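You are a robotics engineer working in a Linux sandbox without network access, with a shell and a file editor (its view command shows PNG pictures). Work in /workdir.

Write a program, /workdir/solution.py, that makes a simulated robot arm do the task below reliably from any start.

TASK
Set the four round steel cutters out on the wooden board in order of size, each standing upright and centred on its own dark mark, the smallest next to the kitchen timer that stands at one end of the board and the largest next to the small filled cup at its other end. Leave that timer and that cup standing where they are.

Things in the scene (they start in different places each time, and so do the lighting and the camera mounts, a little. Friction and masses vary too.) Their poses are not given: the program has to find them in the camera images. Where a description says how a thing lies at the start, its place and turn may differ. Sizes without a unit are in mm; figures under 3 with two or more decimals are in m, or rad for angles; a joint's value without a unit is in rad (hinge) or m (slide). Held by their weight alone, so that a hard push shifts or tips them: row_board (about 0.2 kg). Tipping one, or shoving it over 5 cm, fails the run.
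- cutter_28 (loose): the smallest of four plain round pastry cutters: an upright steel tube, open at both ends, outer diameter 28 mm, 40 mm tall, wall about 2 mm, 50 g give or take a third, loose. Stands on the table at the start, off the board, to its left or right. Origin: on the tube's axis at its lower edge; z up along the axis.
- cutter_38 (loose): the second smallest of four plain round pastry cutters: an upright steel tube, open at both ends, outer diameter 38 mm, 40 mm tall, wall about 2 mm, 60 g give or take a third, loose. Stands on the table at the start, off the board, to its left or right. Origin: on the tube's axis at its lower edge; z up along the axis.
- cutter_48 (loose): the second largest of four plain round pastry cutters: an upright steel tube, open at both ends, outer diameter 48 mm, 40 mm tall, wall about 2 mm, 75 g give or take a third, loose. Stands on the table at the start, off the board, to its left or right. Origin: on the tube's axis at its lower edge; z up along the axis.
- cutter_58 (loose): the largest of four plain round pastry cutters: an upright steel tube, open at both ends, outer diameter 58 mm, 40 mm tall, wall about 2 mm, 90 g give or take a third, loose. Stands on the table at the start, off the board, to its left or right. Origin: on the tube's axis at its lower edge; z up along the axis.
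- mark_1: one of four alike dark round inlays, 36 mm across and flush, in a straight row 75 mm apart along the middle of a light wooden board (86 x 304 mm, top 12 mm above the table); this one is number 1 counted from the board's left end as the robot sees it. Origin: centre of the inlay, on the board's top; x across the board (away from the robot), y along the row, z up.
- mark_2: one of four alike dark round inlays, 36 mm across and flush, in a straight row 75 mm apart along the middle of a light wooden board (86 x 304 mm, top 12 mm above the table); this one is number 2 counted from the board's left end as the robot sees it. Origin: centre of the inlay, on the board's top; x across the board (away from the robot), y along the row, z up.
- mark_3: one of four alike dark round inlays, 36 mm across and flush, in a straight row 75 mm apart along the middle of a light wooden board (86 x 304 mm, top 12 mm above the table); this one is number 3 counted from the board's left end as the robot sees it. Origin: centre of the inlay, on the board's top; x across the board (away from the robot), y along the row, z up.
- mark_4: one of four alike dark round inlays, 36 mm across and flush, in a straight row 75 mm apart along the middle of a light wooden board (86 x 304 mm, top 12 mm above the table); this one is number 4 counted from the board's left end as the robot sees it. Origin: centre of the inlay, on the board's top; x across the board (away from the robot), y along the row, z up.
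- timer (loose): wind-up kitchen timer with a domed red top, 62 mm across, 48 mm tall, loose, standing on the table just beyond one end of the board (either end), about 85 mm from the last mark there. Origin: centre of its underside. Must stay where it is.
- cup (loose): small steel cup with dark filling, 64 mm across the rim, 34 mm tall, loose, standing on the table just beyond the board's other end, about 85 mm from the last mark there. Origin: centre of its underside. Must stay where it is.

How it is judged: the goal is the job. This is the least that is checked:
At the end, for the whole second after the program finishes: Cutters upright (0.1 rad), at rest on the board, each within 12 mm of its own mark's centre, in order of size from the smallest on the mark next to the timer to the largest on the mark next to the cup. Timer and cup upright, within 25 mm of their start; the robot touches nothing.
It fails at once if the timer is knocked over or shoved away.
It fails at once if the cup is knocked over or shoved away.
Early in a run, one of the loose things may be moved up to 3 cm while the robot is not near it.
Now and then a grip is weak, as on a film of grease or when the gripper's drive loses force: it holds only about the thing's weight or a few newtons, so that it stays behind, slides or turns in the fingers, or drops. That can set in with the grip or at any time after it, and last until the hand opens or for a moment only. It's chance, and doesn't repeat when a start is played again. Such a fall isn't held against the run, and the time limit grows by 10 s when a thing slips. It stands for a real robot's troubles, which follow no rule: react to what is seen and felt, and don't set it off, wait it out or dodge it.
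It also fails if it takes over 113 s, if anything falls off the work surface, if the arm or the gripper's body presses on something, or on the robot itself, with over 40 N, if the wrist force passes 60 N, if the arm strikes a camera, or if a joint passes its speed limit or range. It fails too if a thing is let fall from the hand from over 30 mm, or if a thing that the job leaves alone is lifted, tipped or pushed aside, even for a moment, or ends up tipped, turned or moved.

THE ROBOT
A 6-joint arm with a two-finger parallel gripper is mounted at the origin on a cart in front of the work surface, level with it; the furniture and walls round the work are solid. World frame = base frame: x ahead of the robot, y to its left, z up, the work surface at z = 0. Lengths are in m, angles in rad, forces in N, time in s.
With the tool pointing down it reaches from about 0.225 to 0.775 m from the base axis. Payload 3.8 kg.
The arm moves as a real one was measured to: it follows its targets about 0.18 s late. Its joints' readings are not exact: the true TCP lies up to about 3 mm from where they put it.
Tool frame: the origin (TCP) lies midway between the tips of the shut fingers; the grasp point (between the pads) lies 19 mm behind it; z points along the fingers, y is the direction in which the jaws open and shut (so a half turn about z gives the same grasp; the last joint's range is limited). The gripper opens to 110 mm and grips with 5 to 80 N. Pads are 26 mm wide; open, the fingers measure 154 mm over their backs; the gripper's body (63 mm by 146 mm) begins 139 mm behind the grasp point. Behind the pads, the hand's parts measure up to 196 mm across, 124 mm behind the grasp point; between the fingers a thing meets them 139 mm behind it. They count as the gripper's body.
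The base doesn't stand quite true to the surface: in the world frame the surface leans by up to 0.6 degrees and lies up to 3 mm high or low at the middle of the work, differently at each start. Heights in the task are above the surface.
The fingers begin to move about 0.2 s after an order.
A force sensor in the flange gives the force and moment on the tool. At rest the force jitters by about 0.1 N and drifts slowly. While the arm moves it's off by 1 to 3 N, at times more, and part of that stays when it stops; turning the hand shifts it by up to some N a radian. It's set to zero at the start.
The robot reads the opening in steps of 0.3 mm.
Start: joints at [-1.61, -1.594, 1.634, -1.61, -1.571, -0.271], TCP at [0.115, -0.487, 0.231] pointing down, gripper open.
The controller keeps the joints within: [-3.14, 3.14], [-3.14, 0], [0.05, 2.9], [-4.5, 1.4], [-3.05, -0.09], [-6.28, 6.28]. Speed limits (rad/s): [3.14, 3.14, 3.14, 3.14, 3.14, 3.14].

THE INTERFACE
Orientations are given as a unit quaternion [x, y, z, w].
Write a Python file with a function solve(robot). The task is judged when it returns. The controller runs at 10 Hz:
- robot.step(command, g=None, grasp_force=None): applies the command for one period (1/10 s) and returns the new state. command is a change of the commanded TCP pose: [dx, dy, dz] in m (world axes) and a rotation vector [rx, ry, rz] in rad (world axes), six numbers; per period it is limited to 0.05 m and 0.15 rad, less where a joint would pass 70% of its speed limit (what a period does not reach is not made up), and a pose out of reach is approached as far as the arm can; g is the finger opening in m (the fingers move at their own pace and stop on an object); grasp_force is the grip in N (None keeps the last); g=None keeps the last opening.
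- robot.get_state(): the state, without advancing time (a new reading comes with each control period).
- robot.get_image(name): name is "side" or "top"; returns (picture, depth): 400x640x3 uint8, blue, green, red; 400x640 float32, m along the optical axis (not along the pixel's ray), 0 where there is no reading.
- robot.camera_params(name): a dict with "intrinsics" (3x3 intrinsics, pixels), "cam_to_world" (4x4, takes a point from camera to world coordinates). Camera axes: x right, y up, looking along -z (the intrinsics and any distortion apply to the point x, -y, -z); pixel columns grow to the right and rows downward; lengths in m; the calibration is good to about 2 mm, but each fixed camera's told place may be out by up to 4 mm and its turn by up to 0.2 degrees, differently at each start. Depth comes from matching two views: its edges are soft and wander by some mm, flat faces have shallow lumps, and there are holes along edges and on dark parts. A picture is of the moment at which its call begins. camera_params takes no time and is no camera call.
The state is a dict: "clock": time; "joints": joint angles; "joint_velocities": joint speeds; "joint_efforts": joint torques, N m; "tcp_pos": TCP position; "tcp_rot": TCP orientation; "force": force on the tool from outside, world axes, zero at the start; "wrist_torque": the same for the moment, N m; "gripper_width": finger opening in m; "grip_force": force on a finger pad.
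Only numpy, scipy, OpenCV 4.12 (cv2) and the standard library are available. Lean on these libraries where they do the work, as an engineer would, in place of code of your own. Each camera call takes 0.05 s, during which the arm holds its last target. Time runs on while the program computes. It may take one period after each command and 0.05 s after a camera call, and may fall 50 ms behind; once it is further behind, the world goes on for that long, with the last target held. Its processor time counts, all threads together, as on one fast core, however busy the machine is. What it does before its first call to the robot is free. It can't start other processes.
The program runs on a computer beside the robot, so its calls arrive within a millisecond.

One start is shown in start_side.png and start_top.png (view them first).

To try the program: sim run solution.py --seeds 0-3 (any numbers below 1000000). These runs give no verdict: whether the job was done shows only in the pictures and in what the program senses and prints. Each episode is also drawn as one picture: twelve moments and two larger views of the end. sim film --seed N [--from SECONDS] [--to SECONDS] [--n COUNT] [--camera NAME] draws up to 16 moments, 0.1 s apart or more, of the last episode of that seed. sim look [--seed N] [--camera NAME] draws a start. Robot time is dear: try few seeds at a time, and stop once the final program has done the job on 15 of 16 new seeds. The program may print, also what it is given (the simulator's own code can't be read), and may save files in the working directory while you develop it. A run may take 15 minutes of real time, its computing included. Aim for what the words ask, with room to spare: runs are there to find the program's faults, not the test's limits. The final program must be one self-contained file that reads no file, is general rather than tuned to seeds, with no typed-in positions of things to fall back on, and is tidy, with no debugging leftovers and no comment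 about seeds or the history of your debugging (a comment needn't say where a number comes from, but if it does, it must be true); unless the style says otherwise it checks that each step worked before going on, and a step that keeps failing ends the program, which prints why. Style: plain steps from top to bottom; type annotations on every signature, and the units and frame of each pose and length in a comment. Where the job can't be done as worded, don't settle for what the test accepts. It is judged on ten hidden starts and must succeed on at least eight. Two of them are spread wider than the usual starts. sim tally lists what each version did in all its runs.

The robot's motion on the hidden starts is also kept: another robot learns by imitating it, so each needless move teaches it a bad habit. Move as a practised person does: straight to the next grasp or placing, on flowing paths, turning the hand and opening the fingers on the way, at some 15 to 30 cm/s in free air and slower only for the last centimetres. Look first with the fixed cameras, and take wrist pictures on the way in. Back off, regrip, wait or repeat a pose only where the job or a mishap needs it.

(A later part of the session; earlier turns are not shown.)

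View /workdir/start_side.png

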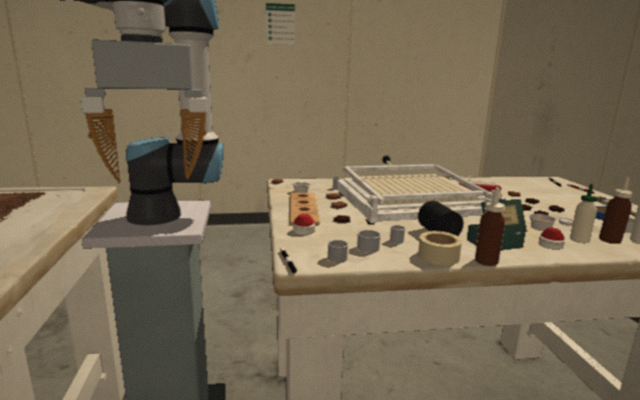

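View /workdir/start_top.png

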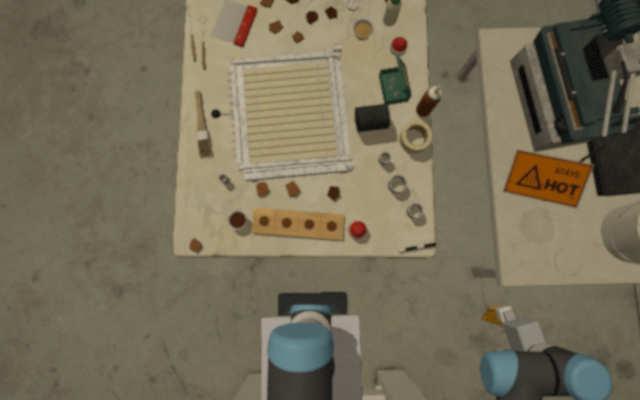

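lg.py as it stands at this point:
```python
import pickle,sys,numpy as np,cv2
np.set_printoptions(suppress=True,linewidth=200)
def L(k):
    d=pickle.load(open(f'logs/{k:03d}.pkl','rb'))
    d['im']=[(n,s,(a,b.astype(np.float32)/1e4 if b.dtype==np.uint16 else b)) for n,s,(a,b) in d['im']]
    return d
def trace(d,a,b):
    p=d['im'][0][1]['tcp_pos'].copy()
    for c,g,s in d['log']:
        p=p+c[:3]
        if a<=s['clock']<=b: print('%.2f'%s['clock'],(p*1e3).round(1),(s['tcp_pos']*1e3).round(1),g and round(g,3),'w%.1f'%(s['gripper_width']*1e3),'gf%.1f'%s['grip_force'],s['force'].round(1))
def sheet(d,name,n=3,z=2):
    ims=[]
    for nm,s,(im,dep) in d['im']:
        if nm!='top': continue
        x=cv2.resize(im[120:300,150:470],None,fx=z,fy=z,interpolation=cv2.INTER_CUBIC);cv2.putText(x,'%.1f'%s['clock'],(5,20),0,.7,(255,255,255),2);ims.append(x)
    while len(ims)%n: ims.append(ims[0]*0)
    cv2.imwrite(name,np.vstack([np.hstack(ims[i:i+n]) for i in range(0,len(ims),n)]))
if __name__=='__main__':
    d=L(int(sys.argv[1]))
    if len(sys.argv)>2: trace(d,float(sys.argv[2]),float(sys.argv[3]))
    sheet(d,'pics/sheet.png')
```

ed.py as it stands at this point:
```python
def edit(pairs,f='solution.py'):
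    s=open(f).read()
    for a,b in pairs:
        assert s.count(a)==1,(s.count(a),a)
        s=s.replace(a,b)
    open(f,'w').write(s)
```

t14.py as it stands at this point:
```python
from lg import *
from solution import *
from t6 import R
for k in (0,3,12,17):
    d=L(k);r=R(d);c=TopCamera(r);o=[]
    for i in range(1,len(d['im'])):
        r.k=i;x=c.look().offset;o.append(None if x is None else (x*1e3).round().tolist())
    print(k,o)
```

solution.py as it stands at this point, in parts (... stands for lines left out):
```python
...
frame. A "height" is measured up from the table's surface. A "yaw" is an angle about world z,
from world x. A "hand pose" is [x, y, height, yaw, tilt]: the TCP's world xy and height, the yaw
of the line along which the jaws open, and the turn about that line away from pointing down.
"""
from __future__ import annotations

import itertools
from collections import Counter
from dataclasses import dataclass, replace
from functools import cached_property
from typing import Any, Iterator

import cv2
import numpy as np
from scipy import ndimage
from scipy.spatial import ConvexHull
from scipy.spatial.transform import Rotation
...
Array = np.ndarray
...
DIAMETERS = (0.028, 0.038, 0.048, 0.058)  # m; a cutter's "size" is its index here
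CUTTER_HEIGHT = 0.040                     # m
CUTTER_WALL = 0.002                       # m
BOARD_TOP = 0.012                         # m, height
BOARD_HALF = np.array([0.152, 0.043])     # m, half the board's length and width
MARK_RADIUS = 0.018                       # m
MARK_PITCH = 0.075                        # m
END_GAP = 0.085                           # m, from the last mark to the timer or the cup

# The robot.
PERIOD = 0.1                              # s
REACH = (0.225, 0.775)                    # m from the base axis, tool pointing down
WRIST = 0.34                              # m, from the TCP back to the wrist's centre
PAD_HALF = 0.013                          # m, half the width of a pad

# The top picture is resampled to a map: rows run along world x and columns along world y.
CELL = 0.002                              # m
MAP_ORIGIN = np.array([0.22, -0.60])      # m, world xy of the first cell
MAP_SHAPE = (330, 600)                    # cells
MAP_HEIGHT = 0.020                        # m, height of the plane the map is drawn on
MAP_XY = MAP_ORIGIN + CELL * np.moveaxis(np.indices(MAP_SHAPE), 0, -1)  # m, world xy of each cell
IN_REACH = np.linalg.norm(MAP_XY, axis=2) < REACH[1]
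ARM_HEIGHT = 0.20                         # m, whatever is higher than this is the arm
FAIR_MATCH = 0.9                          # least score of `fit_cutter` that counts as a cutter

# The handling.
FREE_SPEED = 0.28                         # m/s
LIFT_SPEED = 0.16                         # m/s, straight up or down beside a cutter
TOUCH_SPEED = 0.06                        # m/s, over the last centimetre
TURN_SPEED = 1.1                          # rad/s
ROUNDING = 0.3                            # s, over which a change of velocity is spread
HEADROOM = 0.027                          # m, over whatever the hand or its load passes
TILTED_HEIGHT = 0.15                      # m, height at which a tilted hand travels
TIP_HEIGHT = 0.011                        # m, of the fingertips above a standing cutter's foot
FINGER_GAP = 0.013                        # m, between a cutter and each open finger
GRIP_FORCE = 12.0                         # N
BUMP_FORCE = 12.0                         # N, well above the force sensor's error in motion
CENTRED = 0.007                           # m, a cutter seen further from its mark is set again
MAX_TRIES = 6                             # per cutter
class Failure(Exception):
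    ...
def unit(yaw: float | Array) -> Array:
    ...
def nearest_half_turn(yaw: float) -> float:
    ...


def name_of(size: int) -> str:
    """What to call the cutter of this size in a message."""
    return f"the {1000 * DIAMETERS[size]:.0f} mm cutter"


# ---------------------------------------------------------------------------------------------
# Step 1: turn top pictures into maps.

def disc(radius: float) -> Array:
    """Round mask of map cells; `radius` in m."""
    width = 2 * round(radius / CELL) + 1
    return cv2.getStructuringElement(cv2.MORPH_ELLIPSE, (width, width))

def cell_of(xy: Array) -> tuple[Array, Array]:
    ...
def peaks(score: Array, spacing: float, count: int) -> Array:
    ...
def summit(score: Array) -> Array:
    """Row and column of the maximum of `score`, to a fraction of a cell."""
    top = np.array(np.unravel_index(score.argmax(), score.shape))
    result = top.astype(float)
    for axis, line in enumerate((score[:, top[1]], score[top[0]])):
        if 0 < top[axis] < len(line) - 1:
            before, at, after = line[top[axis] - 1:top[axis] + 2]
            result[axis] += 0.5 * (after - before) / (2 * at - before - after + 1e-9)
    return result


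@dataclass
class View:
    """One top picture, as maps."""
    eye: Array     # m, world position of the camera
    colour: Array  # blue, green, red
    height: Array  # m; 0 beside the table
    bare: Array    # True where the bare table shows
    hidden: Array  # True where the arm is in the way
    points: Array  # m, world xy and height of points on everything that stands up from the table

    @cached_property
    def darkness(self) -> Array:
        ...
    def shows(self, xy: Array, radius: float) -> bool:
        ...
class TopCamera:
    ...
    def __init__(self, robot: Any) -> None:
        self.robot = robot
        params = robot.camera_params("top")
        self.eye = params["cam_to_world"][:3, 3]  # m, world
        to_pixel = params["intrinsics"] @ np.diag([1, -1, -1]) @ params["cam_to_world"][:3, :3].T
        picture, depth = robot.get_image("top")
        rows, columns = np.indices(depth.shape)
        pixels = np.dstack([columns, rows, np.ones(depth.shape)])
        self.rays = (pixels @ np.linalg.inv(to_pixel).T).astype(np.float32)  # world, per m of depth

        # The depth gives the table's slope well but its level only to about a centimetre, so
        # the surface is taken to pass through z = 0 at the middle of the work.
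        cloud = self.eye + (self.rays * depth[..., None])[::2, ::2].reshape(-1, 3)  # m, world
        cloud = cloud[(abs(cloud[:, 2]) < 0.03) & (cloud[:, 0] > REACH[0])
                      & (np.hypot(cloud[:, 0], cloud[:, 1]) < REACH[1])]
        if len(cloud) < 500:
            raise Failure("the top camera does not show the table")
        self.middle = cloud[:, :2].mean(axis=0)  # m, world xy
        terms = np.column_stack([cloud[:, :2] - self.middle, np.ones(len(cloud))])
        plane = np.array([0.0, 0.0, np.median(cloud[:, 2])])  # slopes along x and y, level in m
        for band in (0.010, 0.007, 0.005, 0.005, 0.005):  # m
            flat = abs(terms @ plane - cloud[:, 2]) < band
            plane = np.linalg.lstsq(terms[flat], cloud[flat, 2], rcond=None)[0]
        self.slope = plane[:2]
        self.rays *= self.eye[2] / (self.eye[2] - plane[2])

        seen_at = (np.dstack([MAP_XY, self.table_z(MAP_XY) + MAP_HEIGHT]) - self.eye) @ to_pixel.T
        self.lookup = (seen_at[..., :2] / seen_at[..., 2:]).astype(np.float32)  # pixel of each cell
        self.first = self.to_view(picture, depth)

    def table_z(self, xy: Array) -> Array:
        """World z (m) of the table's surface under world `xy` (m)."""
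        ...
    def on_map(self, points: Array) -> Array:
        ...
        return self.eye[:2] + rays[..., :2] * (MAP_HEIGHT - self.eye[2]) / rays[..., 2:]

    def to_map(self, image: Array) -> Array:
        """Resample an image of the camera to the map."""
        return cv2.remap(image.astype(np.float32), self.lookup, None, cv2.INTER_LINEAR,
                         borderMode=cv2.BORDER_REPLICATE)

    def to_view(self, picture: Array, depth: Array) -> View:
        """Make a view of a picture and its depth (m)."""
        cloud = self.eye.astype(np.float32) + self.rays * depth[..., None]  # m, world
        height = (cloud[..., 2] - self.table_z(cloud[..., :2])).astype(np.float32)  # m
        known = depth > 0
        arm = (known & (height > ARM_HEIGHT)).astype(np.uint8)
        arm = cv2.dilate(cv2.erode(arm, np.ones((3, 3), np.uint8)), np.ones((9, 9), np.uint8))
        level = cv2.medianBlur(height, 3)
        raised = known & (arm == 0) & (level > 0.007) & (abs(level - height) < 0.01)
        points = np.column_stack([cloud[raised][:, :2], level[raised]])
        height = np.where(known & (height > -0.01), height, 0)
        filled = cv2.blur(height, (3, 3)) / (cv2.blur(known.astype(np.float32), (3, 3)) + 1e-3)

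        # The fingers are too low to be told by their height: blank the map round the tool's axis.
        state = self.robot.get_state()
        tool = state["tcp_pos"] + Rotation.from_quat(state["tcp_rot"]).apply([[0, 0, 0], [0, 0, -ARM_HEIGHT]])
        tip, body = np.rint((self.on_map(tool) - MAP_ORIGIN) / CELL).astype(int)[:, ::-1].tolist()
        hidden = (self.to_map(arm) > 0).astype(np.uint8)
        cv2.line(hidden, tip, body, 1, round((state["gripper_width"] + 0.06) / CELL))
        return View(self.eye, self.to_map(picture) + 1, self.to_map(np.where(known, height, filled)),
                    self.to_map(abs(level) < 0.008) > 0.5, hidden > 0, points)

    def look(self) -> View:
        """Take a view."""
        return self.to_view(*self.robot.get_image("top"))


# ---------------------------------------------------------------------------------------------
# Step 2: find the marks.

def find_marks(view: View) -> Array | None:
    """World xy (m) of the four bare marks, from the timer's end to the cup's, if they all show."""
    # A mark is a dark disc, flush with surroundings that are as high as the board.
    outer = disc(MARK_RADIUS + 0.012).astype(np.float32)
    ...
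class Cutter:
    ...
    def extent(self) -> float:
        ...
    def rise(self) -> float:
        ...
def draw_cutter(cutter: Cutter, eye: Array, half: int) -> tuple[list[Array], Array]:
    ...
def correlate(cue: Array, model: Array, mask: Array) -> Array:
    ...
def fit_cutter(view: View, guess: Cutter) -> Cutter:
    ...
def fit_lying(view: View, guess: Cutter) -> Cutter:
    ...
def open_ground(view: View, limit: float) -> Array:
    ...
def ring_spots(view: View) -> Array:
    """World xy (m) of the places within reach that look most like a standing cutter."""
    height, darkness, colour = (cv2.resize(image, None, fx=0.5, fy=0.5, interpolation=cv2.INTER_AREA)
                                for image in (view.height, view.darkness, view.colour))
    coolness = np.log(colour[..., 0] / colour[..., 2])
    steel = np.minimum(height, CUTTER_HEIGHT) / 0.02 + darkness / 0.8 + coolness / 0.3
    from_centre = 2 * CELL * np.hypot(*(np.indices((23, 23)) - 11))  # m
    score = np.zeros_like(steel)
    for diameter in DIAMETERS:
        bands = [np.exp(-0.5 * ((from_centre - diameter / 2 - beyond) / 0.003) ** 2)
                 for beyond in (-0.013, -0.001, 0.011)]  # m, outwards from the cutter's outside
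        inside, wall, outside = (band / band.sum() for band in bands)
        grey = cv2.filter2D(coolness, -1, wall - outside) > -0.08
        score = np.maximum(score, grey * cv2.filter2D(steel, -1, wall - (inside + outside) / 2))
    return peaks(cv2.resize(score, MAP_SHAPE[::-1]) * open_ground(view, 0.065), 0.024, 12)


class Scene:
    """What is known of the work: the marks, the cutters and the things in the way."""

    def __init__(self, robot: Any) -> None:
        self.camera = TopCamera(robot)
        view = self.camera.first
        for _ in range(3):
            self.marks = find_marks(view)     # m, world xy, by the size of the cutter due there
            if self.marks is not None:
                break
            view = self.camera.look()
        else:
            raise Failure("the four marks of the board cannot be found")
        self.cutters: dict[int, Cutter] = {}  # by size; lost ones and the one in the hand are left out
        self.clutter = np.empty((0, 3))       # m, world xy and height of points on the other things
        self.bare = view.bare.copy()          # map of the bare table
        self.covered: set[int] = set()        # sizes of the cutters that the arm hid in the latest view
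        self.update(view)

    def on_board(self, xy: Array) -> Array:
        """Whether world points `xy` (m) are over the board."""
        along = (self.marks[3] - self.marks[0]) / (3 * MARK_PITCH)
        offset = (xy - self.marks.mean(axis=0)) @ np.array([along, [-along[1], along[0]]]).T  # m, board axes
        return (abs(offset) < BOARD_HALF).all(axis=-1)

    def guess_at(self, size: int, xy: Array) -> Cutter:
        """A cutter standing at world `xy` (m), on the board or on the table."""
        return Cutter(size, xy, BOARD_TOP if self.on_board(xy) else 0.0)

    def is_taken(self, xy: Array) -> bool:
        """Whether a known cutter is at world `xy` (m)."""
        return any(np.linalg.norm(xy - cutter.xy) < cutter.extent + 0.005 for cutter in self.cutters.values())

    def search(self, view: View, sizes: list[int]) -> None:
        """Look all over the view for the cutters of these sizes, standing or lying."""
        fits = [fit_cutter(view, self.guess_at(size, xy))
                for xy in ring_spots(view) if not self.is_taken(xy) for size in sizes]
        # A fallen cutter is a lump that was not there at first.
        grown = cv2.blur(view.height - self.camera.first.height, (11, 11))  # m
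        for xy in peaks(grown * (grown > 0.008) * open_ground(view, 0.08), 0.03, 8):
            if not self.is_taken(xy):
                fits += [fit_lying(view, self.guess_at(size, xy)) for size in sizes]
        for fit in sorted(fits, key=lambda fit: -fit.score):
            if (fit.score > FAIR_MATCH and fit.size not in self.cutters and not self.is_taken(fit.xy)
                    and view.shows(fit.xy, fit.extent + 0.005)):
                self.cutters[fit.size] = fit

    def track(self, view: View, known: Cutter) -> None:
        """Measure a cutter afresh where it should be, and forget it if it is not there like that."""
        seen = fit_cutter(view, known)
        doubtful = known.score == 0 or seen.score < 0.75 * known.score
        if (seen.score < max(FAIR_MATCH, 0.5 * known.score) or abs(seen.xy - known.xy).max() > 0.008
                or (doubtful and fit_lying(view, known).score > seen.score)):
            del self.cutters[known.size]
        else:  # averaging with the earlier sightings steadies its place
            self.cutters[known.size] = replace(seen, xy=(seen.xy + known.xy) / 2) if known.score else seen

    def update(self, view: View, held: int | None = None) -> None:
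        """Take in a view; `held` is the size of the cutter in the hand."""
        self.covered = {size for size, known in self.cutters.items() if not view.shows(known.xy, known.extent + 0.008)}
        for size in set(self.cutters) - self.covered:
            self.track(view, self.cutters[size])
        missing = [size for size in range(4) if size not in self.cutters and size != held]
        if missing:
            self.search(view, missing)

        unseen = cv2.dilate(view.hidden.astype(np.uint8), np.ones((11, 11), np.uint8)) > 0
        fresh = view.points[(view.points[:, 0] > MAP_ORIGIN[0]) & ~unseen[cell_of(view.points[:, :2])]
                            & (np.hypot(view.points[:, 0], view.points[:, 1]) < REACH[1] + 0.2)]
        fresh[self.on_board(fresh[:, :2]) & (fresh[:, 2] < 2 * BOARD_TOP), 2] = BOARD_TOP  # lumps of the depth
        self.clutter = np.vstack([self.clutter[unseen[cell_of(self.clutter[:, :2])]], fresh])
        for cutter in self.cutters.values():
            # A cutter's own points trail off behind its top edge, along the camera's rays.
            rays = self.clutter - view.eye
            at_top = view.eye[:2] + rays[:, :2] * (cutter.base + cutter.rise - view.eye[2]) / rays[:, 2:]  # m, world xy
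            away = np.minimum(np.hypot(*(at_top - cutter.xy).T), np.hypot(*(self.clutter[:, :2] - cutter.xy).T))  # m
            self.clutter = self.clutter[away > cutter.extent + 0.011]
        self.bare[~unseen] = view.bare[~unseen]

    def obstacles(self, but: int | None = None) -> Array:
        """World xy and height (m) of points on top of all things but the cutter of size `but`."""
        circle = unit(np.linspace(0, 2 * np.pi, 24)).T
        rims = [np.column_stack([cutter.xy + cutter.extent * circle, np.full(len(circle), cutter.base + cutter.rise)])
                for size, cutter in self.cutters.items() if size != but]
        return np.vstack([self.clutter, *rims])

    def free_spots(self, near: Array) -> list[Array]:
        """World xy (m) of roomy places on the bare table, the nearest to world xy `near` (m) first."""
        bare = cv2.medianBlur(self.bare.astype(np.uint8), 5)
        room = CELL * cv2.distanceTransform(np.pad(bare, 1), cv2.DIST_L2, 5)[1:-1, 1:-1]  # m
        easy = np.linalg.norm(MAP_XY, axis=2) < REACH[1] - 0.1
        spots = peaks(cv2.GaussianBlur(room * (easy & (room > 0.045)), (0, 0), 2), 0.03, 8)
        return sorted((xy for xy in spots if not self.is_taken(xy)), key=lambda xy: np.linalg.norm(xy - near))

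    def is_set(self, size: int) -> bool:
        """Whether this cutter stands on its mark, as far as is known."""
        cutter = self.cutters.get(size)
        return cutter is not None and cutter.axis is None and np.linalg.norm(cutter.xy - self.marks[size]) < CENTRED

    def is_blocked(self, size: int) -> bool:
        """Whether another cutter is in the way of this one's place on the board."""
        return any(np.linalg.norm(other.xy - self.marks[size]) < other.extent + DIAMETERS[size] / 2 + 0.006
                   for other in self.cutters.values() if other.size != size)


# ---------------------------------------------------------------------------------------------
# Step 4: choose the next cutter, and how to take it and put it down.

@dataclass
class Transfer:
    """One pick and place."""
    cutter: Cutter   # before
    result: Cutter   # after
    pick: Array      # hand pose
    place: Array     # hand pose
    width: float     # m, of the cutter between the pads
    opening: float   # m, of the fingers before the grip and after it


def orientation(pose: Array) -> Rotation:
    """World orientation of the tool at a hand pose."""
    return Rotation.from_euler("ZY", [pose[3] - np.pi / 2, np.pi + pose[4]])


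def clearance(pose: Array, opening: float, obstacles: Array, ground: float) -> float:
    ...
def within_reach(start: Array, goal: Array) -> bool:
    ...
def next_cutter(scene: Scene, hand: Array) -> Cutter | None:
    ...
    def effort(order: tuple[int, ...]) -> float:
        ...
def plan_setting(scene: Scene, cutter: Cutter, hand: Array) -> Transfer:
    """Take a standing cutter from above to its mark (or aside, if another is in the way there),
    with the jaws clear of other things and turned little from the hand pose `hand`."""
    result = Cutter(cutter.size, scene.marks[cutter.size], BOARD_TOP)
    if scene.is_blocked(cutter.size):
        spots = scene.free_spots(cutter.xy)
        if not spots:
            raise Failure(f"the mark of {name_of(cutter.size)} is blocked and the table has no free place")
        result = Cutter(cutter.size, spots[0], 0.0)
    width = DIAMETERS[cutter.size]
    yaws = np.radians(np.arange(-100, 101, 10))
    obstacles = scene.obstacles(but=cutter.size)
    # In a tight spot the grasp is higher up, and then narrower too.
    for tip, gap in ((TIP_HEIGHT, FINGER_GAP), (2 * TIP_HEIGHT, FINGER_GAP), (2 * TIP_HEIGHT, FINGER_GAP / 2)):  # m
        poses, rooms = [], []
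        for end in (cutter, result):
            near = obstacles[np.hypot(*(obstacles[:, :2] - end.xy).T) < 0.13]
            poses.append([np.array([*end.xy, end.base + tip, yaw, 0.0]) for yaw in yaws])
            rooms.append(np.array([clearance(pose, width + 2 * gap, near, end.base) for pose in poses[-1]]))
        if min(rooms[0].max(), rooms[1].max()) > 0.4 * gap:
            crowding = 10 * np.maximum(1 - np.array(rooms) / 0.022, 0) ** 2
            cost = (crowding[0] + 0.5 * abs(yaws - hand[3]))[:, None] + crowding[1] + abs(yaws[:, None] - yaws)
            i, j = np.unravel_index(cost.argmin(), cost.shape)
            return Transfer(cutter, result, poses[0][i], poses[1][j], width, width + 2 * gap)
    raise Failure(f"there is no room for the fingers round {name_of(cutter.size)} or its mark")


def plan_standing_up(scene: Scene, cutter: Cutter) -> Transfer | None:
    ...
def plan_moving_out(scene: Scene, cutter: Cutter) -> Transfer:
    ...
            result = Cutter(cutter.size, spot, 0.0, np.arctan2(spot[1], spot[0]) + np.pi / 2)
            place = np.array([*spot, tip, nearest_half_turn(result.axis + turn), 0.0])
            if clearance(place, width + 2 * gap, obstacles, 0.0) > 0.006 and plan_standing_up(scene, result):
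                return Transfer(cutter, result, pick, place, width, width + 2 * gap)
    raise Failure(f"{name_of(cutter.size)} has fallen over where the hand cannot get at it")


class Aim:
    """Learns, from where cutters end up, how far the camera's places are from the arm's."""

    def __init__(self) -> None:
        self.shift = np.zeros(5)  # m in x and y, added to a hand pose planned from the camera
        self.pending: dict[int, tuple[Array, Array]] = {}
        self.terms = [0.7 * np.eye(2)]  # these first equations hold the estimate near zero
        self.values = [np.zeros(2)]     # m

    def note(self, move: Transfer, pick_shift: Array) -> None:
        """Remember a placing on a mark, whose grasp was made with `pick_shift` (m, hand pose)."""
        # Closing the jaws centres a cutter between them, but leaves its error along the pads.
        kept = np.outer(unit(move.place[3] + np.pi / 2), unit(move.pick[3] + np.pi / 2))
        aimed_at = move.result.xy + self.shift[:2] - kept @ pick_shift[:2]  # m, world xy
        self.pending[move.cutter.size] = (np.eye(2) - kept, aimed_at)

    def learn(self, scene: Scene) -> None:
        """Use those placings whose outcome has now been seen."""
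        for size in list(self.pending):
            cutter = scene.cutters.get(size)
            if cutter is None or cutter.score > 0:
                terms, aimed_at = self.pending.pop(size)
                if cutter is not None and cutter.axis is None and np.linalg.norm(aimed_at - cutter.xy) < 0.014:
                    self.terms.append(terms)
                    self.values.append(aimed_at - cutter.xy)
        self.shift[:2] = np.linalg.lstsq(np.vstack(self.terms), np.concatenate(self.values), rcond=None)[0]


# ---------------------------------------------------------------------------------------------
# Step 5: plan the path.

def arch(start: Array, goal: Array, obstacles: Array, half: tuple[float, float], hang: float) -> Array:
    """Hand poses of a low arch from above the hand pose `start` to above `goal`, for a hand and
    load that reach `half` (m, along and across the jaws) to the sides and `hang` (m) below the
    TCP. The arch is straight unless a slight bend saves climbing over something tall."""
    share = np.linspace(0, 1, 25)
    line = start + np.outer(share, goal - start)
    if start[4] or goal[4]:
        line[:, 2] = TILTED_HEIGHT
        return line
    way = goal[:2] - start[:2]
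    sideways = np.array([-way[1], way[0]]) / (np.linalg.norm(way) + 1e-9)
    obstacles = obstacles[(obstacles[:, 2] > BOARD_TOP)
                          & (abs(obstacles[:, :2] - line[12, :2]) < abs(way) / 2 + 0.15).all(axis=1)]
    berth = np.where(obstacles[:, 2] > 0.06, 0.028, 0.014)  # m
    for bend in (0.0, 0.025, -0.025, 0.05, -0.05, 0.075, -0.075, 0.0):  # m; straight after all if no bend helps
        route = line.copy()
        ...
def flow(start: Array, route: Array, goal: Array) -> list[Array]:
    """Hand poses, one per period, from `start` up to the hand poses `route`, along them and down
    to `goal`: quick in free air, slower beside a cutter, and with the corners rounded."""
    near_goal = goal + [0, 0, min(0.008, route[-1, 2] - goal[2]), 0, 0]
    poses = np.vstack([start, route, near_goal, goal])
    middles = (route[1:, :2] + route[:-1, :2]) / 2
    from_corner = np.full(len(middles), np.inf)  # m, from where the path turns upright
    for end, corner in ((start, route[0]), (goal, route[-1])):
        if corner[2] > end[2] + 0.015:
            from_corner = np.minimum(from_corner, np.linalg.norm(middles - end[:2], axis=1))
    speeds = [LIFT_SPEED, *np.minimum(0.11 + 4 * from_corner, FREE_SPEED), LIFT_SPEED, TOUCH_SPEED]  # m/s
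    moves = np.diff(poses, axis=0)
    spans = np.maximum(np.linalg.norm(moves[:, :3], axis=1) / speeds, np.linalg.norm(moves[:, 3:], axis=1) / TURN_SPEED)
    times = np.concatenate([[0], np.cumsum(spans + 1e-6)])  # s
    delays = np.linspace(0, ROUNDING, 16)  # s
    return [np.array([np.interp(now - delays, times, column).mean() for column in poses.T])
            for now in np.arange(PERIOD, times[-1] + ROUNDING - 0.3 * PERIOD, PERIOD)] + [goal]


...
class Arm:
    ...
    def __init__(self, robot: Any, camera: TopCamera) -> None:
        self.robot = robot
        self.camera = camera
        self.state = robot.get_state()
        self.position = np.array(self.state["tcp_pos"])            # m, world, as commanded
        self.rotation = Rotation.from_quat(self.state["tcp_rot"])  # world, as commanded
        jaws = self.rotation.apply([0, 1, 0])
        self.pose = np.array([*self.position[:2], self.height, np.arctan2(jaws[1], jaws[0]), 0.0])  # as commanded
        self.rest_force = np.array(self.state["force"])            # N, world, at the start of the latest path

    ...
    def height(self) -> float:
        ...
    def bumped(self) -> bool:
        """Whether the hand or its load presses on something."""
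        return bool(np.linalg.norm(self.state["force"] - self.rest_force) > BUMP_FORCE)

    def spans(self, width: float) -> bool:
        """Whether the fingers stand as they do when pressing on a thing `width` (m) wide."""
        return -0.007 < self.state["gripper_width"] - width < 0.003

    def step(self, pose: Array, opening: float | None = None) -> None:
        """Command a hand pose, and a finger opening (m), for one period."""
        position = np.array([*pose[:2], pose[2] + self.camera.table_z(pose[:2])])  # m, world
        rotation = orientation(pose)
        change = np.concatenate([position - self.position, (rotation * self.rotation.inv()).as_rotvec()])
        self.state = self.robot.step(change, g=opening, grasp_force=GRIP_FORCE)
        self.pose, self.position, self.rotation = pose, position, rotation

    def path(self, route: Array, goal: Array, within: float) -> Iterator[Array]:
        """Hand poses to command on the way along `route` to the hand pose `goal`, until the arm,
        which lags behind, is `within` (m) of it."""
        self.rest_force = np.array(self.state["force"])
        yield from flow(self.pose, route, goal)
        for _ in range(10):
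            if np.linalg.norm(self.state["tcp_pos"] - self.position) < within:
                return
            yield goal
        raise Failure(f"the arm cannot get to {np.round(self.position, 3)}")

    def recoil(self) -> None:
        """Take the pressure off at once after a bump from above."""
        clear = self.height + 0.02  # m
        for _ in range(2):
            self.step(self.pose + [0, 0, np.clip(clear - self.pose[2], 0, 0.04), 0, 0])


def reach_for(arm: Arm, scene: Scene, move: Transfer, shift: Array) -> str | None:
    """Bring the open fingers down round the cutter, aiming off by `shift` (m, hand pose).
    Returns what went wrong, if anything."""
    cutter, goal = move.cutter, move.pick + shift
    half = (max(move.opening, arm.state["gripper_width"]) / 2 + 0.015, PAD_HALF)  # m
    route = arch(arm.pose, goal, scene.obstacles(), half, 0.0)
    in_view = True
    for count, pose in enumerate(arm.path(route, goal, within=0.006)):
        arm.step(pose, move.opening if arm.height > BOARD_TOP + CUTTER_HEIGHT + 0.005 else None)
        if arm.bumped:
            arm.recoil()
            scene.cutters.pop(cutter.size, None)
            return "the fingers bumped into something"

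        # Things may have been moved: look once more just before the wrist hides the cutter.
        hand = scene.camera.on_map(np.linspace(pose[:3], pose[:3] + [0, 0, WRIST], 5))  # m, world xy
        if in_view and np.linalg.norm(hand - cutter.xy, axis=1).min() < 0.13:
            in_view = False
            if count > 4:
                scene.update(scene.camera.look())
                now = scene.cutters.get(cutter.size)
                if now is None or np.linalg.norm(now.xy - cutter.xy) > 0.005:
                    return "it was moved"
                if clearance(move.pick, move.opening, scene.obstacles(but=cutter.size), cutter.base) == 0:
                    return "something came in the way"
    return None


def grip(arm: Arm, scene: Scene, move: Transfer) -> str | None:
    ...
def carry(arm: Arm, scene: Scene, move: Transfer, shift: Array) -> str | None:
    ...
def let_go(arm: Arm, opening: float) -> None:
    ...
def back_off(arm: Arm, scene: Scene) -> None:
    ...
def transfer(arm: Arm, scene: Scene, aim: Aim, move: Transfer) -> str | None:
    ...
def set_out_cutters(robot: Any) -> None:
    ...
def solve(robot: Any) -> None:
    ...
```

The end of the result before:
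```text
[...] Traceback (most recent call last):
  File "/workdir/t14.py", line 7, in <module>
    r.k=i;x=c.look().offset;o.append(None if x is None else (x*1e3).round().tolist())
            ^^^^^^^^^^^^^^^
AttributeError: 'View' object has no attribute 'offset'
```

```bash
cd /workdir; python3 lg.py 18 13.6 17; sim film --seed 100 --from 14.2 --to 15.7 --n 16
```

View /workdir/pics/film_64_100.png

```text
13.68 [621.7 306.2  48.3] [632.  315.9  35.4] None w35.4 gf12.0 [2.5 1.7 0.6]
13.78 [607.  292.2  49.2] [626.1 310.2  43.1] None w35.4 gf12.0 [3.8 1.9 0.4]
13.88 [588.8 274.8  49.6] [615.3 299.7  47.1] None w35.4 gf12.0 [ 2.5  3.5 -0.6]
13.98 [568.8 255.7  49.9] [600.2 285.   48.9] None w35.4 gf12.0 [2.4 2.3 0.6]
14.08 [548.5 236.4  50.2] [582.3 267.7  49.9] None w35.4 gf12.0 [ 2.4  2.2 -0.4]
14.18 [528.3 217.1  50.6] [562.9 249.   50.5] None w35.4 gf12.0 [2.9 1.4 0.2]
14.28 [508.  197.7  50.9] [543.  229.8  51. ] None w35.4 gf12.0 [ 1.4  0.7 -0.4]
14.38 [487.8 178.4  51.1] [522.8 210.5  51.3] None w35.4 gf12.0 [ 2.1  2.4 -1.2]
14.48 [468.2 159.8  51.2] [502.6 191.1  51.6] None w35.4 gf12.0 [ 1.3  0.4 -0.4]
14.58 [451.1 143.5  51. ] [482.8 172.3  51.8] 0.041 w35.4 gf12.0 [ 1.7  1.  -0.7]
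14.68 [438.6 131.5  48.5] [464.6 155.   51.6] 0.041 w35.4 gf12.0 [0.3 1.3 0.1]
14.78 [432.  125.2  41.9] [449.7 141.   49.9] 0.041 w40.1 gf0.0 [ 0.7 -0.1  1.7]
14.88 [429.6 122.9  33.6] [439.4 131.5  45.5] 0.0 w40.8 gf0.0 [0.3 1.  0.9]
14.98 [429.4 122.8  26.5] [433.5 126.2  38.8] 0.0 w41.1 gf0.0 [0.3 1.2 0.2]
15.08 [429.4 122.8  29.5] [432.2 124.4  33.3] None w34.8 gf12.0 [ 2.   5.5 22.9]
picture: /workdir/pics/part_2_100.png
```

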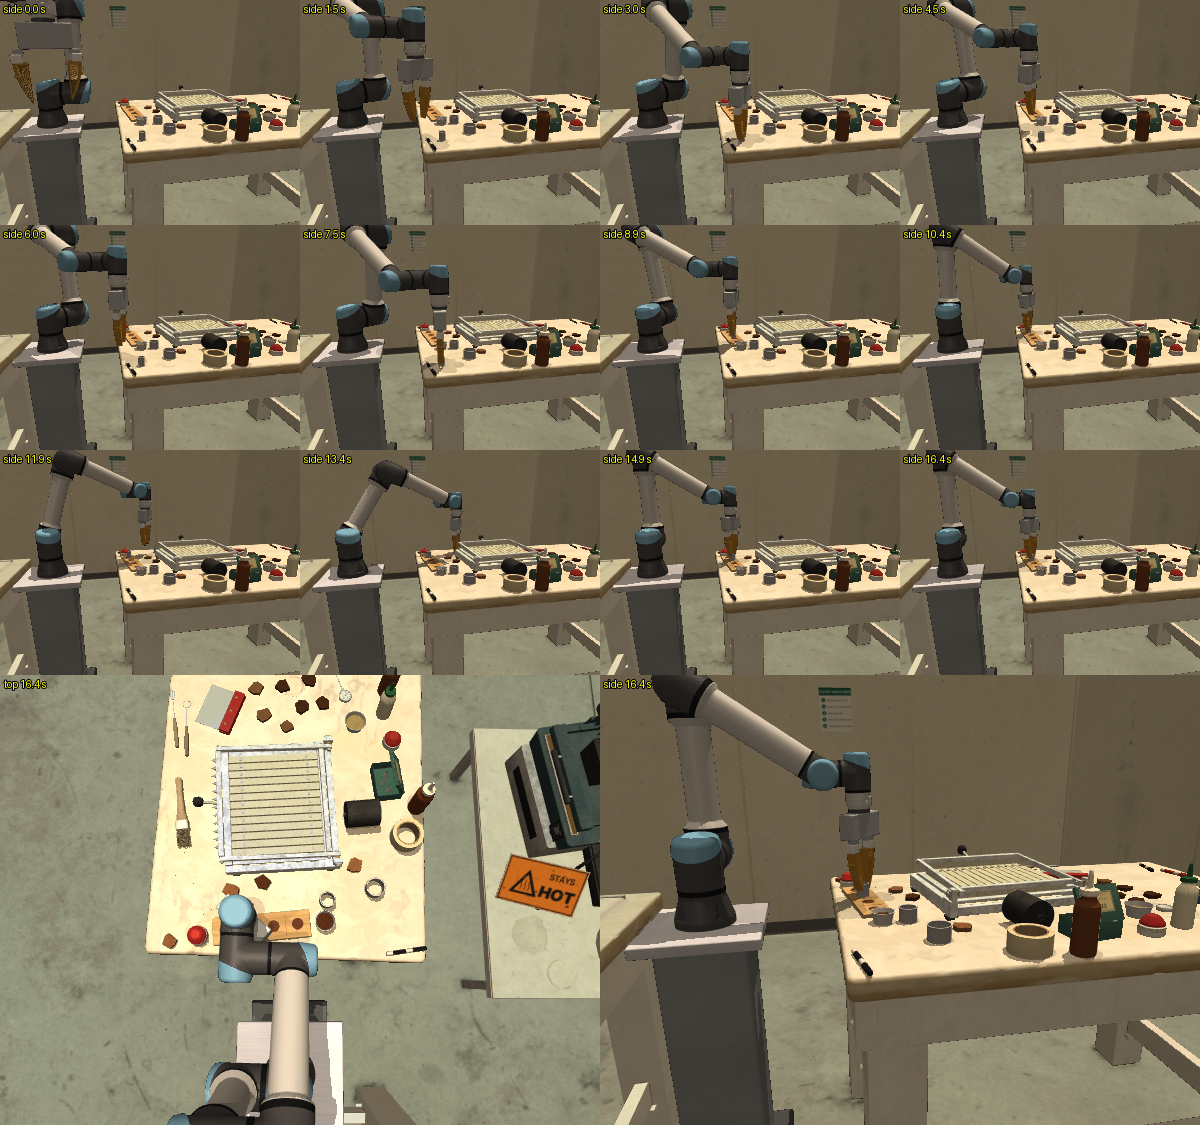

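```bash
cd /workdir; python3 - <<'E'
from ed import edit
s=open('solution.py').read()
cut=lambda a,b:s[s.index(a):s.index(b)]
edit([
(s[s.index("def reach_for("):],'''def reach_for(arm: Arm, scene: Scene, move: Transfer, goal: Array) -> str | None:
    """Bring the open fingers down round the cutter, to the hand pose `goal`.
    Returns what went wrong, if anything."""
    cutter = move.cutter
    half = (max(move.opening, arm.opening) / 2 + 0.015, PAD_HALF)  # m
    route = arch(arm.pose, goal, scene.obstacles(), half, 0.0)
    in_sight, last_view = True, None
    for count, pose in enumerate(arm.path(route, goal, within=0.006)):
        arm.step(pose, move.opening if arm.height > BOARD_TOP + CUTTER_HEIGHT + 0.005 else None)
        if arm.bumped:
            arm.recoil()
            scene.cutters.pop(cutter.size, None)
            return "the fingers bumped into something"

        # Things may have been moved: take a view just before the wrist hides the cutter, and
        # work through it in the next period so that the arm keeps going.
        if last_view is not None:
            scene.update(last_view)
            last_view, now = None, scene.cutters.get(cutter.size)
            if now is None or np.linalg.norm(now.xy - cutter.xy) > 0.005:
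                return "it was moved"
            if clearance(move.pick, move.opening, scene.obstacles(but=cutter.size), cutter.base) == 0:
                return "something came in the way"
        hand = scene.camera.on_map(np.linspace(pose[:3], pose[:3] + [0, 0, WRIST], 5))  # m, world xy
        if in_sight and np.linalg.norm(hand - cutter.xy, axis=1).min() < 0.13:
            in_sight = False
            if count > 4:
                last_view = scene.camera.look()
    return None


def look_at_rest(scene: Scene, aim: Aim, held: int | None = None) -> None:
    """Take in a view while the arm stands; `held` is the size of the cutter in the hand."""
    view = scene.camera.look()
    scene.update(view, held)
    aim.learn(view, scene)


def let_go(arm: Arm, opening: float) -> None:
    """Open the fingers to `opening` (m) and wait until they are nearly there."""
    for _ in range(15):
        arm.step(arm.pose, opening)
        if arm.opening > opening - 0.008:
            return
    raise Failure("the fingers do not open")


def squeeze(arm: Arm, width: float) -> bool:
    """Close the fingers on a thing `width` (m) wide; whether they come to press on it firmly."""
    for _ in range(7):
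        arm.step(arm.pose, 0.0)
        if arm.opening < width / 2:
            break
        if arm.state["grip_force"] > GRIP_FORCE / 2 and arm.opening < width + 0.003:
            return True
    return False


def grip(arm: Arm, scene: Scene, aim: Aim, move: Transfer) -> str | None:
    """Close the fingers on the cutter. Returns what went wrong, if anything."""
    arm.step(arm.pose, 0.0)
    del scene.cutters[move.cutter.size]
    look_at_rest(scene, aim, held=move.cutter.size)
    if not squeeze(arm, move.width) and arm.opening > move.width / 2:
        print(f"{arm.state['clock']:.1f} s, {name_of(move.cutter.size)}: the grip is not firm, so it is taken anew")
        let_go(arm, move.opening)
        squeeze(arm, move.width)
    closed_to = arm.opening  # m; the pads give by a few mm
    if -0.007 < closed_to - move.width < 0.003:
        return None
    let_go(arm, move.opening)
    return f"the fingers closed to {1000 * closed_to:.0f} mm"


def carry(arm: Arm, scene: Scene, move: Transfer, goal: Array) -> str | None:
    """Lift the cutter and set it down at the hand pose `goal`. Returns what went wrong, if anything."""
    half = (max(move.width / 2 + 0.012, move.cutter.extent), move.cutter.extent)  # m
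    route = arch(arm.pose, goal, scene.obstacles(), half, move.pick[2] - move.cutter.base)
    for pose in arm.path(route, goal, within=0.002):
        arm.step(pose)
        if arm.opening < move.width / 2:
            arm.recoil()
            return "it slipped out of the fingers"
        if arm.bumped:
            if np.linalg.norm(pose[:2] - goal[:2]) > 0.005:
                raise Failure(f"{name_of(move.cutter.size)} caught on something on its way")
            break  # it has touched down early, as when it has slid in the fingers
    return None


def back_off(arm: Arm, scene: Scene) -> None:
    """Draw the empty hand up and towards the base, out of the camera's way, and look."""
    x = max(arm.pose[0] - 0.24, REACH[0] + 0.025)  # m, world
    goal = np.array([x, arm.pose[1], 0.11, np.clip(arm.pose[3], -MAX_YAW, MAX_YAW), 0.0])  # hand pose
    route = arch(arm.pose, goal, scene.obstacles(), (arm.opening / 2 + 0.015, PAD_HALF), 0.0)
    route[:, 2] = np.maximum(route[:, 2], BOARD_TOP + max(DIAMETERS) + 0.015)  # clear of a lost cutter too
    for pose in arm.path(route, route[-1], within=0.01):
        arm.step(pose)
        if arm.bumped:
            raise Failure("the hand caught on something while backing off")
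    scene.update(scene.camera.look())


def transfer(arm: Arm, scene: Scene, aim: Aim, move: Transfer) -> str | None:
    """Pick a cutter up and put it down. Returns what went wrong, if anything."""
    pick = aim.pick_pose(move)  # hand pose
    if trouble := reach_for(arm, scene, move, pick):
        return trouble
    if trouble := grip(arm, scene, aim, move):
        return trouble
    place = aim.place_pose(move, pick)  # hand pose
    if trouble := carry(arm, scene, move, place):
        return trouble
    arm.step(arm.pose, move.opening)
    scene.cutters[move.cutter.size] = move.result
    if move.result.base == BOARD_TOP:
        aim.note(move, pick, place)
    look_at_rest(scene, aim)
    let_go(arm, move.opening)
    return None


# ---------------------------------------------------------------------------------------------
# Step 7: repeat until the job is seen to be done.

def set_out_cutters(robot: Any) -> None:
    """Do the job, or raise Failure."""
    scene = Scene(robot)
    arm = Arm(robot, scene.camera)
    aim = Aim()
    tries: Counter[int] = Counter()
    vain_looks = 0
    while not all(scene.is_set(size) and scene.cutters[size].score > 0 for size in range(4)):
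        cutter = next_cutter(scene, arm.pose)
        if cutter is None:
            # All that is left is to see a cutter that is lost or has just been put down.
            vain_looks += 1
            if vain_looks > 3:
                unseen = [size for size in range(4) if size not in scene.cutters or scene.cutters[size].score == 0]
                raise Failure(" and ".join(map(name_of, unseen)) + " cannot be seen")
            back_off(arm, scene)
            continue
        vain_looks = 0

        if tries[cutter.size] == MAX_TRIES:
            raise Failure(f"{name_of(cutter.size)} is not on its mark after {MAX_TRIES} tries")
        tries[cutter.size] += 1
        if cutter.axis is None:
            move = plan_setting(scene, cutter, arm.pose)
        else:
            move = plan_standing_up(scene, cutter) or plan_moving_out(scene, cutter)
        trouble = transfer(arm, scene, aim, move)
        if trouble:
            print(f"{arm.state['clock']:.1f} s, {name_of(cutter.size)}: {trouble}")
        if cutter.size not in scene.cutters or (not trouble and move.result.base != BOARD_TOP):
            back_off(arm, scene)

    misses = [1000 * np.linalg.norm(scene.cutters[size].xy - scene.marks[size]) for size in range(4)]  # mm
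    print(f"Done in {tries.total()} tries. Seen off their marks, from the smallest cutter up: "
          + ", ".join(f"{miss:.1f} mm" for miss in misses))


def solve(robot: Any) -> None:
    """Set the cutters out; if that cannot be done, stop and say why."""
    try:
        set_out_cutters(robot)
    except Failure as failure:
        print(f"Stopped: {failure}.")
'''),
("PAD_HALF = 0.013 ","CAP = 0.38                                # m, from the TCP back to the blue cap on the tool's axis\nCAP_RADIUS = 0.0365                       # m\nPAD_HALF = 0.013 "),
("""    points: Array  # m, world xy and height of points on everything that stands up from the table
""","""    points: Array  # m, world xy and height of points on everything that stands up from the table
    offset: Array | None  # m, world xy from where the wrist's cap is seen to where the arm has it
"""),
("        to_pixel = params[","        self.to_pixel = params["),
("np.linalg.inv(to_pixel)","np.linalg.inv(self.to_pixel)"),
("- self.eye) @ to_pixel.T","- self.eye) @ self.to_pixel.T"),
("    def to_view(",'''    def cap_offset(self, picture: Array, cap: Array) -> Array | None:
        """World xy (m) from where the wrist's blue cap shows to `cap` (m, world), where the arm
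        has it; None unless all of it shows."""
        u, v, distance = self.to_pixel @ (cap - self.eye)
        centre, half = np.array([u, v]) / distance, 24  # pixels
        patch = cv2.getRectSubPix(picture, (2 * half + 1,) * 2, centre.tolist(), patchType=cv2.CV_32F)
        blueness = patch[..., 0] - patch[..., 2]
        blue = (blueness > 0.5 * np.median(blueness[half - 6:half + 7, half - 6:half + 7])).astype(np.uint8)
        _, labels, stats, middles = cv2.connectedComponentsWithStats(blue)
        blob = labels[half, half]
        ray = np.linalg.solve(self.to_pixel, [*(centre + middles[blob] - half), 1])  # world, per m of depth
        offset = (cap - self.eye - ray * (cap[2] - self.eye[2]) / ray[2])[:2]
        radius = np.sqrt(stats[blob, cv2.CC_STAT_AREA] / np.pi) * distance / self.focal_length  # m
        return offset if blob and abs(radius - CAP_RADIUS) < 0.003 and np.linalg.norm(offset) < 0.014 else None

    def to_view('''),
("        picture, depth = robot.get_image(\"top\")\n","        self.focal_length = params[\"intrinsics\"][0, 0]  # pixels\n        picture, depth = robot.get_image(\"top\")\n"),
("""        tool = state["tcp_pos"] + Rotation.from_quat(state["tcp_rot"]).apply([[0, 0, 0], [0, 0, -ARM_HEIGHT]])
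""","""        up_the_tool = Rotation.from_quat(state["tcp_rot"]).apply([0, 0, -1])
        tool = state["tcp_pos"] + np.outer([0, ARM_HEIGHT], up_the_tool)  # m, world
"""),
("""        return View(self.eye, self.to_map(picture)""","""        offset = self.cap_offset(picture, state["tcp_pos"] + CAP * up_the_tool) if up_the_tool[2] > 0.999 else None
        return View(self.eye, self.to_map(picture)"""),
("> 0.5, hidden > 0, points)","> 0.5, hidden > 0, points, offset)"),
(cut("class Aim:","# ---------------------------------------------------------------------------------------------\n# Step 5"),
'''class Aim:
    """Learns how far the camera's places are from the arm's: at first from where the wrist's cap
    shows, and then also from where the cutters end up."""

    def __init__(self) -> None:
        self.shift = np.zeros(2)              # m, world xy, to be added to a place from the camera
        self.cap_offsets: list[Array] = []    # m, world xy
        self.terms: list[Array] = []          # each outcome says: terms @ shift = values
        self.values: list[Array] = []         # m, world xy
        self.pending: dict[int, tuple[Array, Array]] = {}  # by size, placings not yet seen

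    def pick_pose(self, move: Transfer) -> Array:
        """The hand pose to command for the grasp."""
        return move.pick + [*self.shift, 0, 0, 0]

    def place_pose(self, move: Transfer, picked_at: Array) -> Array:
        """The hand pose to command for the placing, after a grasp at the hand pose `picked_at`."""
        in_hand = move.kept @ (self.pick_pose(move) - picked_at)[:2]  # m, world xy
        return move.place + [*(self.shift - in_hand), 0, 0, 0]

    def note(self, move: Transfer, picked_at: Array, placed_at: Array) -> None:
        """Remember a placing on a mark, made between these two hand poses."""
        expected = placed_at[:2] + move.kept @ (move.pick - picked_at)[:2]  # m, world xy, were there no shift
        self.pending[move.cutter.size] = (np.eye(2) - move.kept, expected)

    def learn(self, view: View, scene: Scene) -> None:
        """Use a view taken with the arm at rest, once the scene has taken it in."""
        if view.offset is not None:
            self.cap_offsets.append(view.offset)
        for size in list(self.pending):
            cutter = scene.cutters.get(size)
            if cutter is None or cutter.score > 0:
                terms, expected = self.pending.pop(size)
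                if cutter and cutter.axis is None and np.linalg.norm(expected - terms @ self.shift - cutter.xy) < 0.011:
                    self.terms.append(terms)
                    self.values.append(expected - cutter.xy)
        by_cap = np.median(self.cap_offsets or [np.zeros(2)], axis=0)  # m, world xy
        self.shift = np.linalg.lstsq(np.vstack([np.eye(2), *self.terms]), np.concatenate([by_cap, *self.values]))[0]


'''),
("""    opening: float   # m, of the fingers before the grip and after it
""","""    opening: float   # m, of the fingers before the grip and after it

    @property
    def kept(self) -> Array:
        \"\"\"Matrix from the cutter's world xy offset from the hand before the grip to that at the
        placing: closing the jaws centres it between them, but not along the pads.\"\"\"
        return np.outer(unit(self.place[3] + np.pi / 2), unit(self.pick[3] + np.pi / 2))
"""),
("yaws = np.radians(np.arange(-100, 101, 10))","yaws = np.arange(-MAX_YAW, MAX_YAW + 0.01, np.radians(10))"),
("TURN_SPEED = 1.1                          # rad/s\n","TURN_SPEED = 1.3                          # rad/s\nMAX_YAW = np.radians(130)                 # rad, of the jaws either way, with the hand upright\n"),
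("np.linalg.norm(moves[:, 3:], axis=1) / TURN_SPEED)","np.hypot(moves[:, 3], 1.3 * moves[:, 4]) / TURN_SPEED)"),
("""        self.rest_force = np.array(self.state["force"])            # N, world, at the start of the latest path
""","""        self.forces = deque([self.state["force"]], maxlen=6)       # N, world, the latest readings
"""),
("from collections import Counter","from collections import Counter, deque"),
("""        \"\"\"Whether the hand or its load presses on something.\"\"\"
        return bool(np.linalg.norm(self.state["force"] - self.rest_force) > BUMP_FORCE)

    def spans(self, width: float) -> bool:
        \"\"\"Whether the fingers stand as they do when pressing on a thing `width` (m) wide.\"\"\"
        return -0.007 < self.state["gripper_width"] - width < 0.003
""","""        \"\"\"Whether the hand or its load has just run into something; slow drift does not count.\"\"\"
        before, now = self.forces[0], self.forces[-1]
        return bool(np.linalg.norm(now - before) > BUMP_FORCE and np.linalg.norm(now) > np.linalg.norm(before))

    @property
    def opening(self) -> float:
        \"\"\"Measured opening (m) of the fingers.\"\"\"
        return float(self.state["gripper_width"])
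"""),
("        self.pose, self.position, self.rotation = pose, position, rotation\n","        self.pose, self.position, self.rotation = pose, position, rotation\n        self.forces.append(self.state[\"force\"])\n"),
("        self.rest_force = np.array(self.state[\"force\"])\n        yield","        yield"),
('"""Take the pressure off at once after a bump from above."""','"""Pull up at once, away from whatever is under the fingers."""'),
])
E
python3 t14.py && (cat solution.py drop.txt; echo "DROP={1:'stay',3:.35,6:.6}"; cat wrap.txt) > devdrop.py && sim run devdrop.py --seeds 100-101
```

```text
0 [[3.0, -5.0], [3.0, -5.0], [5.0, -4.0], [5.0, -5.0], [4.0, -6.0], [5.0, -2.0], [4.0, -2.0], [4.0, -2.0], [5.0, -5.0], [4.0, -5.0], [4.0, -4.0], [5.0, -3.0], [4.0, -2.0]]
3 [[2.0, 9.0], [1.0, 9.0], [4.0, 4.0], [3.0, 4.0], [1.0, 6.0], [4.0, 4.0], [3.0, 4.0], [2.0, 8.0], [5.0, 5.0], [4.0, 5.0], [3.0, 6.0], [4.0, 5.0], [4.0, 4.0]]
12 [[4.0, -1.0], [4.0, -1.0], [5.0, -2.0], [4.0, -2.0], [4.0, -1.0], [5.0, -1.0], [4.0, -0.0], [3.0, -1.0], [5.0, -2.0], [5.0, -2.0], [5.0, -0.0], [5.0, -2.0]]
17 [[3.0, 7.0], [1.0, 6.0], [2.0, 4.0], [4.0, 5.0], [0.0, 3.0], [3.0, 4.0], [3.0, 1.0], [1.0, 6.0], [2.0, 4.0], [2.0, 5.0], [2.0, 4.0], [2.0, 4.0], [2.0, 5.0], [2.0, 4.0], [3.0, 1.0], [2.0, 4.0], [3.0, 4.0], [3.0, 4.0]]
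seed 100: ran (61.23 s, 0.72 s of it while the program computed)
  peaks (forces smoothed over 0.04 s; joint_speed as a share of its limit): {'wrist_N': 6.5, 'joint_speed': 0.52}
  printed:
    0.2 Cutter(size=0, xy=array([ 0.41693985, -0.32934399]), base=0.0, axis=None, score=2.9368703365325928) [ 0.417 -0.329  0.011  1.047  0.   ] [0.422 0.197 0.023 1.047 0.   ] [0. 0.]
    3.9 s, the 28 mm cutter: it slipped out of the fingers
    5.0 Cutter(size=0, xy=array([ 0.41194629, -0.33384288]), base=0.0, axis=None, score=3.4358348846435547) [ 0.412 -0.334  0.011  1.396  0.   ] [0.422 0.197 0.023 1.047 0.   ] [0.0012 0.0061]
    10.4 Cutter(size=1, xy=array([0.6349998 , 0.31937166]), base=0.0, axis=None, score=3.320042848587036) [0.635 0.319 0.011 1.047 0.   ] [0.429 0.123 0.023 0.873 0.   ] [0.0014 0.0061]
    14.6 s, the 38 mm cutter: it slipped out of the fingers
    15.8 Cutter(size=1, xy=array([0.51570999, 0.21469838]), base=0.0, axis=None, score=2.5707669258117676) [0.516 0.215 0.011 1.047 0.   ] [0.429 0.123 0.023 0.873 0.   ] [0.0013 0.0053]
    20.5 Cutter(size=3, xy=array([ 0.55579304, -0.26985728]), base=0.0, axis=None, score=3.028395175933838) [ 0.556 -0.27   0.011  0.873  0.   ] [ 0.445 -0.026  0.023  0.873  0.   ] [0.0026 0.0071]
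    26.2 Cutter(size=2, xy=array([ 0.51620013, -0.11806374]), base=0.0, axis=None, score=2.3872532844543457) [ 0.516 -0.118  0.011  1.571  0.   ] [0.437 0.048 0.023 0.698 0.   ] [0.003  0.0075]
    30.1 s, the 48 mm cutter: it slipped out of the fingers
    31.2 Cutter(size=2, xy=array([0.57188304, 0.01007673]), base=0.0, axis=np.float64(-0.08726646259971647), score=2.383646249771118) [0.572 0.01  0.012 1.484 0.   ] [0.552 0.308 0.012 0.509 0.   ] [0.003  0.0074]
    34.3 s, the 48 mm cutter: the fingers closed to 33 mm
    36.1 Cutter(size=2, xy=array([0.57377115, 0.01007105]), base=0.0, axis=np.float64(1.4835298641951802), score=3.0290167331695557) [0.574 0.01  0.012 1.484 0.   ] [ 0.49  -0.28   0.012  1.052  0.   ] [0.0034 0.0078]
    43.4 Cutter(size=2, xy=array([ 0.49145666, -0.28059502]), base=0.0, axis=np.float64(1.0516502125483735), score=5.194015026092529) [ 0.491 -0.281  0.016 -0.519  0.785] [ 0.43  -0.361  0.02  -0.519 -0.785] [0.0033 0.0078]
    53.1 Cutter(size=2, xy=array([ 0.43366948, -0.35226016]), base=0.0, axis=None, score=2.9194202423095703) [ 0.434 -0.352  0.011 -0.698  0.   ] [ 0.437  0.048  0.023 -0.524  0.   ] [0.0033 0.0078]
    Done in 10 tries. Seen off their marks, from the smallest cutter up: 6.2 mm, 2.8 mm, 1.1 mm, 4.1 mm
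    log 20
seed 101: ran (61.77 s, 0.87 s of it while the program computed)
  peaks (forces smoothed over 0.04 s; joint_speed as a share of its limit): {'wrist_N': 3.56, 'joint_speed': 0.5}
  printed:
    0.2 Cutter(size=0, xy=array([ 0.58945203, -0.35304514]), base=0.0, axis=None, score=3.926997423171997) [ 0.589 -0.353  0.011  0.175  0.   ] [0.426 0.009 0.023 0.175 0.   ] [0. 0.]
    4.5 s, the 28 mm cutter: it slipped out of the fingers
    5.8 Cutter(size=0, xy=array([ 0.58730162, -0.35211864]), base=0.0, axis=None, score=4.574074745178223) [ 0.587 -0.352  0.011  0.175  0.   ] [0.426 0.009 0.023 0.175 0.   ] [-0.0002  0.0007]
    11.2 Cutter(size=3, xy=array([ 0.52600897, -0.16296749]), base=0.0, axis=None, score=3.8471662998199463) [ 0.526 -0.163  0.011 -0.349  0.   ] [ 0.441  0.233  0.023 -0.349  0.   ] [-0.      0.0005]
    15.5 s, the 58 mm cutter: it slipped out of the fingers
    16.7 Cutter(size=3, xy=array([0.50854648, 0.03978239]), base=0.0, axis=None, score=2.4529685974121094) [0.509 0.04  0.011 1.222 0.   ] [0.441 0.233 0.023 0.698 0.   ] [ 0.0004 -0.0003]
    21.6 Cutter(size=2, xy=array([ 0.48435173, -0.26145295]), base=0.0, axis=None, score=2.852055311203003) [ 0.484 -0.261  0.011  0.349  0.   ] [0.436 0.159 0.023 0.349 0.   ] [ 0.0008 -0.0002]
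    28.4 Cutter(size=1, xy=array([0.48206773, 0.3940247 ]), base=0.0, axis=None, score=5.090963363647461) [ 0.482  0.394  0.011 -0.     0.   ] [ 0.431  0.084  0.023 -0.     0.   ] [0.0011 0.0006]
    32.8 s, the 38 mm cutter: it slipped out of the fingers
    33.9 Cutter(size=1, xy=array([0.55093514, 0.24319884]), base=0.0, axis=np.float64(0.2181661564992912), score=5.420578956604004) [0.551 0.243 0.007 0.218 0.   ] [ 0.564  0.348  0.007 -1.018  0.   ] [0.0005 0.001 ]
    36.9 s, the 38 mm cutter: the fingers closed to 33 mm
    38.8 Cutter(size=1, xy=array([0.55076821, 0.24320015]), base=0.0, axis=np.float64(0.17453292519943295), score=5.806669235229492) [0.551 0.243 0.007 0.175 0.   ] [ 0.564  0.348  0.007 -1.018  0.   ] [0.0005 0.0011]
    41.6 s, the 38 mm cutter: the fingers closed to 33 mm
    43.5 Cutter(size=1, xy=array([0.55101853, 0.24337911]), base=0.0, axis=np.float64(0.2181661564992912), score=6.175370693206787) [ 0.551  0.243  0.016 -1.353  0.785] [ 0.506 -0.262  0.02  -0.829 -0.785] [0.0005 0.0011]
    53.8 Cutter(size=1, xy=array([ 0.50535926, -0.25975855]), base=0.0, axis=None, score=2.931185007095337) [ 0.505 -0.26   0.011 -0.698  0.   ] [ 0.431  0.084  0.023 -0.698  0.   ] [0.0005 0.0011]
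    Done in 10 tries. Seen off their marks, from the smallest cutter up: 0.5 mm, 2.6 mm, 2.4 mm, 2.8 mm
    log 19
seed 100 drawn, picture: /workdir/pics/film_66_100.png
seed 101 drawn, picture: /workdir/pics/film_66_101.png
2 run
```

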